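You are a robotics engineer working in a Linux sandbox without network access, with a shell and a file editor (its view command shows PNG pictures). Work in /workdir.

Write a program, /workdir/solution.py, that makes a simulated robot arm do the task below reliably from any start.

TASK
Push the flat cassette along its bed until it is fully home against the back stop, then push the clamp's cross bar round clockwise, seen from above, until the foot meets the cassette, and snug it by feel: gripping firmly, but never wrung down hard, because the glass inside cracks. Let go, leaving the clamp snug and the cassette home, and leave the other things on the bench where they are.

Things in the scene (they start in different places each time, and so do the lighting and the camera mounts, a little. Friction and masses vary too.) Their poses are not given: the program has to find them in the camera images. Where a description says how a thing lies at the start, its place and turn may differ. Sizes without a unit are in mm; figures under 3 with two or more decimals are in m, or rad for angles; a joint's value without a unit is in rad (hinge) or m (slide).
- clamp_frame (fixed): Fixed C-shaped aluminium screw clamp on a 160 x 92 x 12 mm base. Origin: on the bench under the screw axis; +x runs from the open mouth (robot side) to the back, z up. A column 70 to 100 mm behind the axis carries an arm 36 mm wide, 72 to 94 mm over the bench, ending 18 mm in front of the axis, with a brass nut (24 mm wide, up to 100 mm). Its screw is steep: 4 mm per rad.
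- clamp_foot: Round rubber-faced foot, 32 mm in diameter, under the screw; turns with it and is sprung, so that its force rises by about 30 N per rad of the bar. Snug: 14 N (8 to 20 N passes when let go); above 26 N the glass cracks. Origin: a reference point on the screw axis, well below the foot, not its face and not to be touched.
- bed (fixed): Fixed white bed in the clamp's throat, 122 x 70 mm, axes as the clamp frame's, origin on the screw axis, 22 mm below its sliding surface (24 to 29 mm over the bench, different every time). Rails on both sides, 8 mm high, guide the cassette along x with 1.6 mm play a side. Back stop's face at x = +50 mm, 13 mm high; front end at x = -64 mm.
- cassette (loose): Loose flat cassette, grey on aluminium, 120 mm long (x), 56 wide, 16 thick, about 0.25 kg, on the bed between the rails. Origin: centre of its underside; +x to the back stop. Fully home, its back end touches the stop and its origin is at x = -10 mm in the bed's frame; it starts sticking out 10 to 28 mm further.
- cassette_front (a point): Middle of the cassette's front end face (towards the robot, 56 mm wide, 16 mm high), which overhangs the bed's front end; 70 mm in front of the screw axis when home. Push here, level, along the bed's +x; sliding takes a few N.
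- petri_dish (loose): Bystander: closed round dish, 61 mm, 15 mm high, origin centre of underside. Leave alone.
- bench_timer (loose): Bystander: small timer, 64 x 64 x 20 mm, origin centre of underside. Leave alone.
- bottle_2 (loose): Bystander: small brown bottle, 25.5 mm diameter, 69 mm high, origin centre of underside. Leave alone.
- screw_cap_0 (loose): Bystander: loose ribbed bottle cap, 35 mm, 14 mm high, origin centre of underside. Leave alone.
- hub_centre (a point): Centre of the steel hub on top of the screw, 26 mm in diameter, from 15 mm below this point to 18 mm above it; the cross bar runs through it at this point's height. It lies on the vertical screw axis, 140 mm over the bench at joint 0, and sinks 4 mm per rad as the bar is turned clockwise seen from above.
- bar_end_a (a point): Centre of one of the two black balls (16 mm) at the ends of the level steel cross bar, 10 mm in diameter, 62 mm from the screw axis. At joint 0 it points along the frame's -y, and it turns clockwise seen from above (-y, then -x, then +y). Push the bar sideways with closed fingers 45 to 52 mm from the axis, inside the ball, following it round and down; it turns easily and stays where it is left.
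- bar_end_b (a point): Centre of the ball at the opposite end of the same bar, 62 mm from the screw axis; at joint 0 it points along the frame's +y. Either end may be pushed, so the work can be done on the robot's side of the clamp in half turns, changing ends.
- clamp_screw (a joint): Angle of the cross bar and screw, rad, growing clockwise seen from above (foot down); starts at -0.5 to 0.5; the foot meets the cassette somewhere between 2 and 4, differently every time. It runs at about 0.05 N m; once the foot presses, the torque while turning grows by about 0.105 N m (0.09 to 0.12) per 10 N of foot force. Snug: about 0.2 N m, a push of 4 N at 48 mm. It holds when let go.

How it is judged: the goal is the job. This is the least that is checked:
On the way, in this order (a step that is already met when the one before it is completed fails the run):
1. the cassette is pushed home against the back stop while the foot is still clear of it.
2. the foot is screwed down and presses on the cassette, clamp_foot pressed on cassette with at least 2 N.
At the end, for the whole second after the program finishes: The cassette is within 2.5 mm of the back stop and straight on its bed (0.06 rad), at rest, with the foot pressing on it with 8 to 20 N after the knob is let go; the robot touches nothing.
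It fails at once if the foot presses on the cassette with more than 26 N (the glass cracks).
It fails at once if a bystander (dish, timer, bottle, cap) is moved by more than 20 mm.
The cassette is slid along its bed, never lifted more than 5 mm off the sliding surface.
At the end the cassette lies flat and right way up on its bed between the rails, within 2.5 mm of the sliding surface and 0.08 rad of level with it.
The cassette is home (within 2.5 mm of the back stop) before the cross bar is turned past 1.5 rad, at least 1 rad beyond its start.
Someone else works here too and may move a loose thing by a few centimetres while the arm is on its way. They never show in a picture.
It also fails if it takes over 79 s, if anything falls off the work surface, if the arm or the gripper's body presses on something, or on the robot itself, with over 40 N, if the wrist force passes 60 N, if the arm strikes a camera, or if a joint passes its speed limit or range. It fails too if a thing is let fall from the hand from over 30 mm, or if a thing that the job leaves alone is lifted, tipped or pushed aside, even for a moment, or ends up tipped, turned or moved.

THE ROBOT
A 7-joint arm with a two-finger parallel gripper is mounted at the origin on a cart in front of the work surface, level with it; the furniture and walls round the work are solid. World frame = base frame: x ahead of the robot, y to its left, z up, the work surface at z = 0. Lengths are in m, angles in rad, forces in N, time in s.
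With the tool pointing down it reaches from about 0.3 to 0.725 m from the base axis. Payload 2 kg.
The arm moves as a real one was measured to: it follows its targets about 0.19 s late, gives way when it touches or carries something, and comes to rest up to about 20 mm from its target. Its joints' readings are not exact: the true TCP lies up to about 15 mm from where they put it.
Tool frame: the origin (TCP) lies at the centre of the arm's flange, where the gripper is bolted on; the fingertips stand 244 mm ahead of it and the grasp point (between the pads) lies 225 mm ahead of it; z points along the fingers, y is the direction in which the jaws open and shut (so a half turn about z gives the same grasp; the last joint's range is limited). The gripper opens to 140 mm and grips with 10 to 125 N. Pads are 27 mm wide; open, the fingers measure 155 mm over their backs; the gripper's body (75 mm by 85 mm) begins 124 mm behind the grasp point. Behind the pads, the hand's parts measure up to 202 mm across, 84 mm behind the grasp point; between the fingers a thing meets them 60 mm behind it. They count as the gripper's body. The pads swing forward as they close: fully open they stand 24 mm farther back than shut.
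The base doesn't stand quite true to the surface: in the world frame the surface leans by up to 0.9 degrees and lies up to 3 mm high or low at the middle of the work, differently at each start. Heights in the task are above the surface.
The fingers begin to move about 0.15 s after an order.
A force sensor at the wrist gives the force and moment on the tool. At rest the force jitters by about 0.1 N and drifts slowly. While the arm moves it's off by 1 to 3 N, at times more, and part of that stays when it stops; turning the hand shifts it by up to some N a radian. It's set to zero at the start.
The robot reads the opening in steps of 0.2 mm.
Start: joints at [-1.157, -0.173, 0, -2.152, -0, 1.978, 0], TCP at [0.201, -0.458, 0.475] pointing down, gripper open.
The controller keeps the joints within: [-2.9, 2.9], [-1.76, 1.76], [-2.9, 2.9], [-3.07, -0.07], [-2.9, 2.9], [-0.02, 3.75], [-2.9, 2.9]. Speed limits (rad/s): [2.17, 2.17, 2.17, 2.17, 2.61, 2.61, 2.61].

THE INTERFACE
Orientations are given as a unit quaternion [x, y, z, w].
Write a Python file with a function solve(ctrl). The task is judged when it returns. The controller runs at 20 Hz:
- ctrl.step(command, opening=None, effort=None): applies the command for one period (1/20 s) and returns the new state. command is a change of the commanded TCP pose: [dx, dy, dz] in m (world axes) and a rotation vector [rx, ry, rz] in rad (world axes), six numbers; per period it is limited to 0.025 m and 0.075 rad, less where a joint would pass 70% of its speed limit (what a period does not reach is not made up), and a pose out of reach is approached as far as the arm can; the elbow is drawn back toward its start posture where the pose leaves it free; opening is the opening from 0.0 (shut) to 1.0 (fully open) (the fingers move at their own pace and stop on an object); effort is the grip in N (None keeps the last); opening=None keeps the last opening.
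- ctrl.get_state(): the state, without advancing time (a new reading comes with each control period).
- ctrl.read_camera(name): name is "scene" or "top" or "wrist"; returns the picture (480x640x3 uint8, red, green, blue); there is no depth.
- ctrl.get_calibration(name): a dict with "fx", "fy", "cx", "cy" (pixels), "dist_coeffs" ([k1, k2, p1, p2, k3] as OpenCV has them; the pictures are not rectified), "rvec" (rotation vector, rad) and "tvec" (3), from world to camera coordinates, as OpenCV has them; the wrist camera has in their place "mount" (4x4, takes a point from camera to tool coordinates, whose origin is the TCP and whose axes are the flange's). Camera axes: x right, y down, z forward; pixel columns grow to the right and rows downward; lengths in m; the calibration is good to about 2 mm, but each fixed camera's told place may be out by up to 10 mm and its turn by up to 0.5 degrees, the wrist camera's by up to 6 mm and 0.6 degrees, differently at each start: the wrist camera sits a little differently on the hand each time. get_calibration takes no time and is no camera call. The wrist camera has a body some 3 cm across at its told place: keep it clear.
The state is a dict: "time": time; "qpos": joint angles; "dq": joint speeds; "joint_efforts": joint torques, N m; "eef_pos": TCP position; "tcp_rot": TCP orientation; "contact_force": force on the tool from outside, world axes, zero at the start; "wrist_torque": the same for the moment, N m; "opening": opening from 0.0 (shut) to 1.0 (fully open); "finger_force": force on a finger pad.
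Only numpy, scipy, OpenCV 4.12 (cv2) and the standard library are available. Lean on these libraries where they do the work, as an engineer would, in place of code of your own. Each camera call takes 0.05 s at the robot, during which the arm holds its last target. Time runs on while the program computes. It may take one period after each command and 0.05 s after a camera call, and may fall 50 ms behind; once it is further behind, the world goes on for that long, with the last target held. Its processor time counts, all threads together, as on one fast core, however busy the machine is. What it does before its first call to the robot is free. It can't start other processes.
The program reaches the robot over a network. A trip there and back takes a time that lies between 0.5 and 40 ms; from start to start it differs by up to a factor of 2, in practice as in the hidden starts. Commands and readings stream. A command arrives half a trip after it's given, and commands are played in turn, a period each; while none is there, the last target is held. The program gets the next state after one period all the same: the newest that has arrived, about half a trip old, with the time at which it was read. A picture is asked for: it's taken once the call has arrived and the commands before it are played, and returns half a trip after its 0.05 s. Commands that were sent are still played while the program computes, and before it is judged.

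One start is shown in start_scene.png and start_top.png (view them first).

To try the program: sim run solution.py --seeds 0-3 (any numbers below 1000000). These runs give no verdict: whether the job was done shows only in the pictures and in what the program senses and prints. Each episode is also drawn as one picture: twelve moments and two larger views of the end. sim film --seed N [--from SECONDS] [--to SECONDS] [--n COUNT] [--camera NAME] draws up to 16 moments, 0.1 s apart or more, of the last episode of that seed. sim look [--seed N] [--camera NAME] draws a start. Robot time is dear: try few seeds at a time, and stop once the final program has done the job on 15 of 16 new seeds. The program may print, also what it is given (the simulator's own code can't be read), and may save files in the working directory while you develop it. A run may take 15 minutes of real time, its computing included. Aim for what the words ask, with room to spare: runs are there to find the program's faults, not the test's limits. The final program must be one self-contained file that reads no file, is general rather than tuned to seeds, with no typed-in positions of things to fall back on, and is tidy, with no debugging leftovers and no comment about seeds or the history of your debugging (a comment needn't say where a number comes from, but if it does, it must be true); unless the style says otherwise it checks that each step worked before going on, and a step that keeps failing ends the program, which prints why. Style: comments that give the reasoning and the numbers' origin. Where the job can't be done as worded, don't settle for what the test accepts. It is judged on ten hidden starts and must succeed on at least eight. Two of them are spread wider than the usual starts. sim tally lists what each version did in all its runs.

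View /workdir/start_scene.png

View /workdir/start_top.png

```bash
cd /workdir; ls -la; sim --help; sim run --help; sim look --help; sim film --help; nproc; python3 -c "import cv2,scipy,numpy;print(cv2.__version__,scipy.__version__,numpy.__version__)"
```

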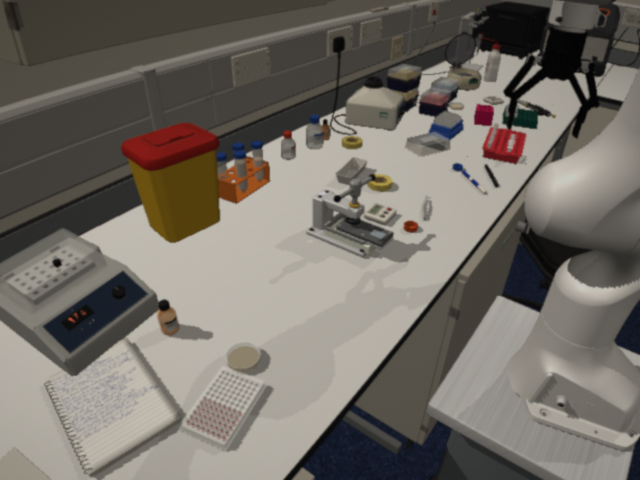

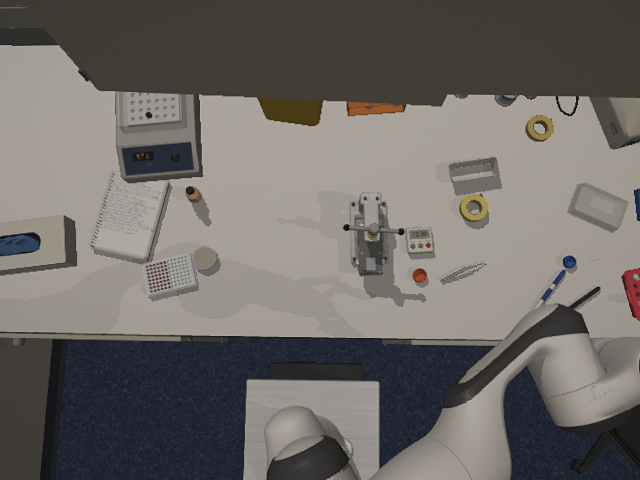

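```text
total 688
drwxr-xr-x  3 agent agent   4096 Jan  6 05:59 .
drwxr-xr-x 23 root  root    4096 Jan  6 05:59 ..
drwxr-xr-x  2 agent agent   4096 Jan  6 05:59 pics
-rw-r--r--  1 agent agent 363016 Jan  1  1970 start_scene.png
-rw-r--r--  1 agent agent 324649 Jan  1  1970 start_top.png
usage: sim [-h] {run,look,film,tally} ...

positional arguments:
  {run,look,film,tally}

options:
  -h, --help            show this help message and exit
usage: sim run [-h] [--seeds SEEDS] [--film] program

positional arguments:
  program

options:
  -h, --help     show this help message and exit
  --seeds SEEDS
  --film
usage: sim look [-h] [--seed SEED] [--camera CAMERA]

options:
  -h, --help       show this help message and exit
  --seed SEED
  --camera CAMERA
usage: sim film [-h] [--seed SEED] [--from START] [--to STOP] [--n N]
                [--camera CAMERA]

options:
  -h, --help       show this help message and exit
  --seed SEED
  --from START
  --to STOP
  --n N
  --camera CAMERA
4
4.12.0 1.16.1 2.3.5
```

```bash
cd /workdir; mkdir -p d; cat > probe0.py <<'E'
import numpy as np, cv2, pickle, time, os
def solve(ctrl):
    n=len([f for f in os.listdir('d') if f.startswith('s0_') and f.endswith('pkl')])
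    d={c:(ctrl.read_camera(c),ctrl.get_calibration(c)) for c in ('scene','top','wrist')}
    d['s']=ctrl.get_state()
    pickle.dump(d,open(f'd/s0_{n}.pkl','wb'))
    if n==0:
        for c in ('scene','top','wrist'): print(c,d[c][1])
        print(d['s'])
E
sim run probe0.py --seeds 0-7; ls d pics; sim tally
```

```text
seed 0: ran (1.56 s)
  peaks (forces smoothed over 0.04 s; joint_speed as a share of its limit): {'wrist_N': 0.05, 'joint_speed': 0.0}
  printed:
    scene {'fx': 456.3893163119028, 'fy': 456.3893163119028, 'cx': 322.2978992923372, 'cy': 235.52128028630472, 'dist_coeffs': array([-0.09808185,  0.        ,  0.        ,  0.        ,  0.        ]), 'rvec': array([ 0.70107064, -2.44448094,  1.29319844]), 'tvec': array([0.36843936, 0.22680984, 0.72708759])}
    top {'fx': 567.7814854882257, 'fy': 567.7814854882257, 'cx': 319.0639178236067, 'cy': 234.62843638287853, 'dist_coeffs': array([-0.03679355,  0.        ,  0.        ,  0.        ,  0.        ]), 'rvec': array([ 2.11787716, -2.11970157,  0.19556148]), 'tvec': array([0.00919815, 0.49929696, 1.33092623])}
    wrist {'fx': 339.05450502897344, 'fy': 339.05450502897344, 'cx': 321.79229518128597, 'cy': 245.17330598137622, 'dist_coeffs': array([-0.05619579,  0.        ,  0.        ,  0.        ,  0.        ]), 'mount': array([[-2.35077803e-04,  9.68352586e-01,  2.49586084e-01,
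            -8.37473383e-02],
           [-9.99999970e-01, -2.45877382e-04,  1.20928329e-05,
             2.02716775e-02],
           [ 7.30776991e-05, -2.49586074e-01,  9.68352615e-01,
             2.09924363e-02],
           [ 0.00000000e+00,  0.00000000e+00,  0.00000000e+00,
             1.00000000e+00]])}
    {'time': 0.2417, 'qpos': array([-1.15700762e+00, -1.70568578e-01,  8.99324910e-06, -2.15259706e+00,
           -2.42856022e-06,  1.97842158e+00, -7.99415866e-06]), 'dq': array([ 0.00109518,  0.00060945, -0.00210246,  0.00170333,  0.00218242,
           -0.00033661, -0.0016454 ]), 'joint_efforts': array([ -0.08231363, -26.02249354,  -0.28830297,  24.24755251,
             0.65343135,   2.64111607,  -0.05238156]), 'eef_pos': array([ 0.20114188, -0.45802152,  0.47325749]), 'tcp_rot': array([ 0.83728517, -0.54676347, -0.00151102, -0.0009845 ]), 'contact_force': array([-0.03291583, -0.00108395,  0.02980304]), 'wrist_torque': array([-0.0028312 ,  0.00482395, -0.00016092]), 'finger_force': 0.0, 'opening': 0.9999428571428571}
seed 1: ran (1.52 s)
  peaks (forces smoothed over 0.04 s; joint_speed as a share of its limit): {'wrist_N': 0.07, 'joint_speed': 0.0}
  printed:
    scene {'fx': 456.3893163119028, 'fy': 456.3893163119028, 'cx': 322.2978992923372, 'cy': 235.52128028630472, 'dist_coeffs': array([-0.09808185,  0.        ,  0.        ,  0.        ,  0.        ]), 'rvec': array([ 0.78675563, -2.42162633,  1.29204763]), 'tvec': array([0.41024877, 0.2387162 , 0.71977724])}
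    top {'fx': 567.7814854882257, 'fy': 567.7814854882257, 'cx': 319.0639178236067, 'cy': 234.62843638287853, 'dist_coeffs': array([-0.03679355,  0.        ,  0.        ,  0.        ,  0.        ]), 'rvec': array([ 2.12273519, -2.16288994,  0.16899805]), 'tvec': array([0.00597945, 0.46104394, 1.33876231])}
    wrist {'fx': 339.05450502897344, 'fy': 339.05450502897344, 'cx': 321.79229518128597, 'cy': 245.17330598137622, 'dist_coeffs': array([-0.05619579,  0.        ,  0.        ,  0.        ,  0.        ]), 'mount': array([[-2.35077803e-04,  9.68352586e-01,  2.49586084e-01,
            -8.37479324e-02],
           [-9.99999970e-01, -2.45877382e-04,  1.20928329e-05,
             2.02774503e-02],
           [ 7.30776991e-05, -2.49586074e-01,  9.68352615e-01,
             2.09935350e-02],
           [ 0.00000000e+00,  0.00000000e+00,  0.00000000e+00,
             1.00000000e+00]])}
    {'time': 0.2167, 'qpos': array([-1.15699147e+00, -1.70603411e-01,  8.01238573e-07, -2.15258718e+00,
           -1.19728569e-05,  1.97841072e+00,  5.33897855e-06]), 'dq': array([-0.0015195 , -0.00253878,  0.00141362, -0.0005141 ,  0.00273807,
           -0.00040112, -0.00114417]), 'joint_efforts': array([  0.31338842, -26.11291569,   0.15426187,  24.22479098,
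             0.67612975,   2.61827412,  -0.07574545]), 'eef_pos': array([ 0.20114316, -0.45801635,  0.47327864]), 'tcp_rot': array([ 0.8372848 , -0.54676409, -0.00149887, -0.00097215]), 'contact_force': array([-0.02696101,  0.04849029,  0.13271444]), 'wrist_torque': array([0.0029576 , 0.00694567, 0.00346044]), 'finger_force': 0.0, 'opening': 0.9999428571428571}
seed 2: ran (1.56 s)
  peaks (forces smoothed over 0.04 s; joint_speed as a share of its limit): {'wrist_N': 0.06, 'joint_speed': 0.0}
  printed:
    scene {'fx': 456.3893163119028, 'fy': 456.3893163119028, 'cx': 322.2978992923372, 'cy': 235.52128028630472, 'dist_coeffs': array([-0.09808185,  0.        ,  0.        ,  0.        ,  0.        ]), 'rvec': array([ 0.76124487, -2.43225457,  1.28181286]), 'tvec': array([0.37068444, 0.23177158, 0.72649134])}
    top {'fx': 567.7814854882257, 'fy': 567.7814854882257, 'cx': 319.0639178236067, 'cy': 234.62843638287853, 'dist_coeffs': array([-0.03679355,  0.        ,  0.        ,  0.        ,  0.        ]), 'rvec': array([ 2.08052225, -2.14701558,  0.18364802]), 'tvec': array([0.01325359, 0.48419328, 1.35585839])}
    wrist {'fx': 339.05450502897344, 'fy': 339.05450502897344, 'cx': 321.79229518128597, 'cy': 245.17330598137622, 'dist_coeffs': array([-0.05619579,  0.        ,  0.        ,  0.        ,  0.        ]), 'mount': array([[-2.35077803e-04,  9.68352586e-01,  2.49586084e-01,
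            -8.37466020e-02],
           [-9.99999970e-01, -2.45877382e-04,  1.20928329e-05,
             2.02847565e-02],
           [ 7.30776991e-05, -2.49586074e-01,  9.68352615e-01,
             2.09950689e-02],
           [ 0.00000000e+00,  0.00000000e+00,  0.00000000e+00,
             1.00000000e+00]])}
    {'time': 0.2417, 'qpos': array([-1.15700837e+00, -1.70572816e-01, -6.12829803e-06, -2.15258879e+00,
            3.99695078e-06,  1.97841402e+00, -8.33169772e-06]), 'dq': array([ 0.00365082, -0.0041816 , -0.00072345, -0.0010099 ,  0.00045901,
            0.00278415,  0.00231876]), 'joint_efforts': array([-1.48339401e-01, -2.59993336e+01, -3.78276080e-01,  2.42682685e+01,
            6.31918166e-01,  2.66126796e+00, -2.15410589e-02]), 'eef_pos': array([ 0.20113481, -0.45802477,  0.47326286]), 'tcp_rot': array([ 0.83728029, -0.54677095, -0.00150663, -0.0009867 ]), 'contact_force': array([ 0.08389836,  0.00702506, -0.01741335]), 'wrist_torque': array([0.00303952, 0.00059621, 0.00133861]), 'finger_force': 0.0, 'opening': 0.9999428571428571}
seed 3: ran (1.52 s)
  peaks (forces smoothed over 0.04 s; joint_speed as a share of its limit): {'wrist_N': 0.09, 'joint_speed': 0.0}
  printed:
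    scene {'fx': 456.3893163119028, 'fy': 456.3893163119028, 'cx': 322.2978992923372, 'cy': 235.52128028630472, 'dist_coeffs': array([-0.09808185,  0.        ,  0.        ,  0.        ,  0.        ]), 'rvec': array([ 0.78650978, -2.4073499 ,  1.30702285]), 'tvec': array([0.38373328, 0.2432031 , 0.72451537])}
    top {'fx': 567.7814854882257, 'fy': 567.7814854882257, 'cx': 319.0639178236067, 'cy': 234.62843638287853, 'dist_coeffs': array([-0.03679355,  0.        ,  0.        ,  0.        ,  0.        ]), 'rvec': array([ 2.10641182, -2.13348966,  0.19368243]), 'tvec': array([-7.52931464e-05,  4.77039023e-01,  1.34677821e+00])}
    wrist {'fx': 339.05450502897344, 'fy': 339.05450502897344, 'cx': 321.79229518128597, 'cy': 245.17330598137622, 'dist_coeffs': array([-0.05619579,  0.        ,  0.        ,  0.        ,  0.        ]), 'mount': array([[-2.35077803e-04,  9.68352586e-01,  2.49586084e-01,
            -8.37486392e-02],
           [-9.99999970e-01, -2.45877382e-04,  1.20928329e-05,
             2.02754547e-02],
           [ 7.30776991e-05, -2.49586074e-01,  9.68352615e-01,
             2.09930730e-02],
           [ 0.00000000e+00,  0.00000000e+00,  0.00000000e+00,
             1.00000000e+00]])}
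    {'time': 0.2167, 'qpos': array([-1.15700947e+00, -1.70615374e-01, -1.84680861e-06, -2.15262351e+00,
            2.46481997e-05,  1.97841077e+00,  2.31393689e-07]), 'dq': array([ 0.00132249,  0.00075696,  0.0001009 , -0.0018251 ,  0.00016745,
            0.00026598,  0.00301945]), 'joint_efforts': array([ -0.37987126, -26.3058185 ,  -0.66566897,  24.19292715,
             0.59868256,   2.60928051,  -0.04168618]), 'eef_pos': array([ 0.2011324 , -0.4580119 ,  0.47326745]), 'tcp_rot': array([ 0.83727656, -0.54677667, -0.00149974, -0.00099307]), 'contact_force': array([0.06803231, 0.12297139, 0.08036646]), 'wrist_torque': array([-0.00250041, -0.00457519,  0.00575554]), 'finger_force': 0.0, 'opening': 0.9999428571428571}
seed 4: ran (1.54 s)
  peaks (forces smoothed over 0.04 s; joint_speed as a share of its limit): {'wrist_N': 0.1, 'joint_speed': 0.0}
seed 5: ran (1.54 s)
  peaks (forces smoothed over 0.04 s; joint_speed as a share of its limit): {'wrist_N': 0.05, 'joint_speed': 0.0}
seed 6: ran (1.55 s)
  peaks (forces smoothed over 0.04 s; joint_speed as a share of its limit): {'wrist_N': 0.06, 'joint_speed': 0.0}
seed 7: ran (1.57 s)
  peaks (forces smoothed over 0.04 s; joint_speed as a share of its limit): {'wrist_N': 0.05, 'joint_speed': 0.0}
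8 run
d:
s0_0.pkl
s0_1.pkl

pics:
version 1, probe0.py: 8 runs, on seeds 0-7; peak wrist force 0 N, highest fall 0 mm, largest shift of a thing to be left alone 0 mm
The program as it stands hasn't run.
```

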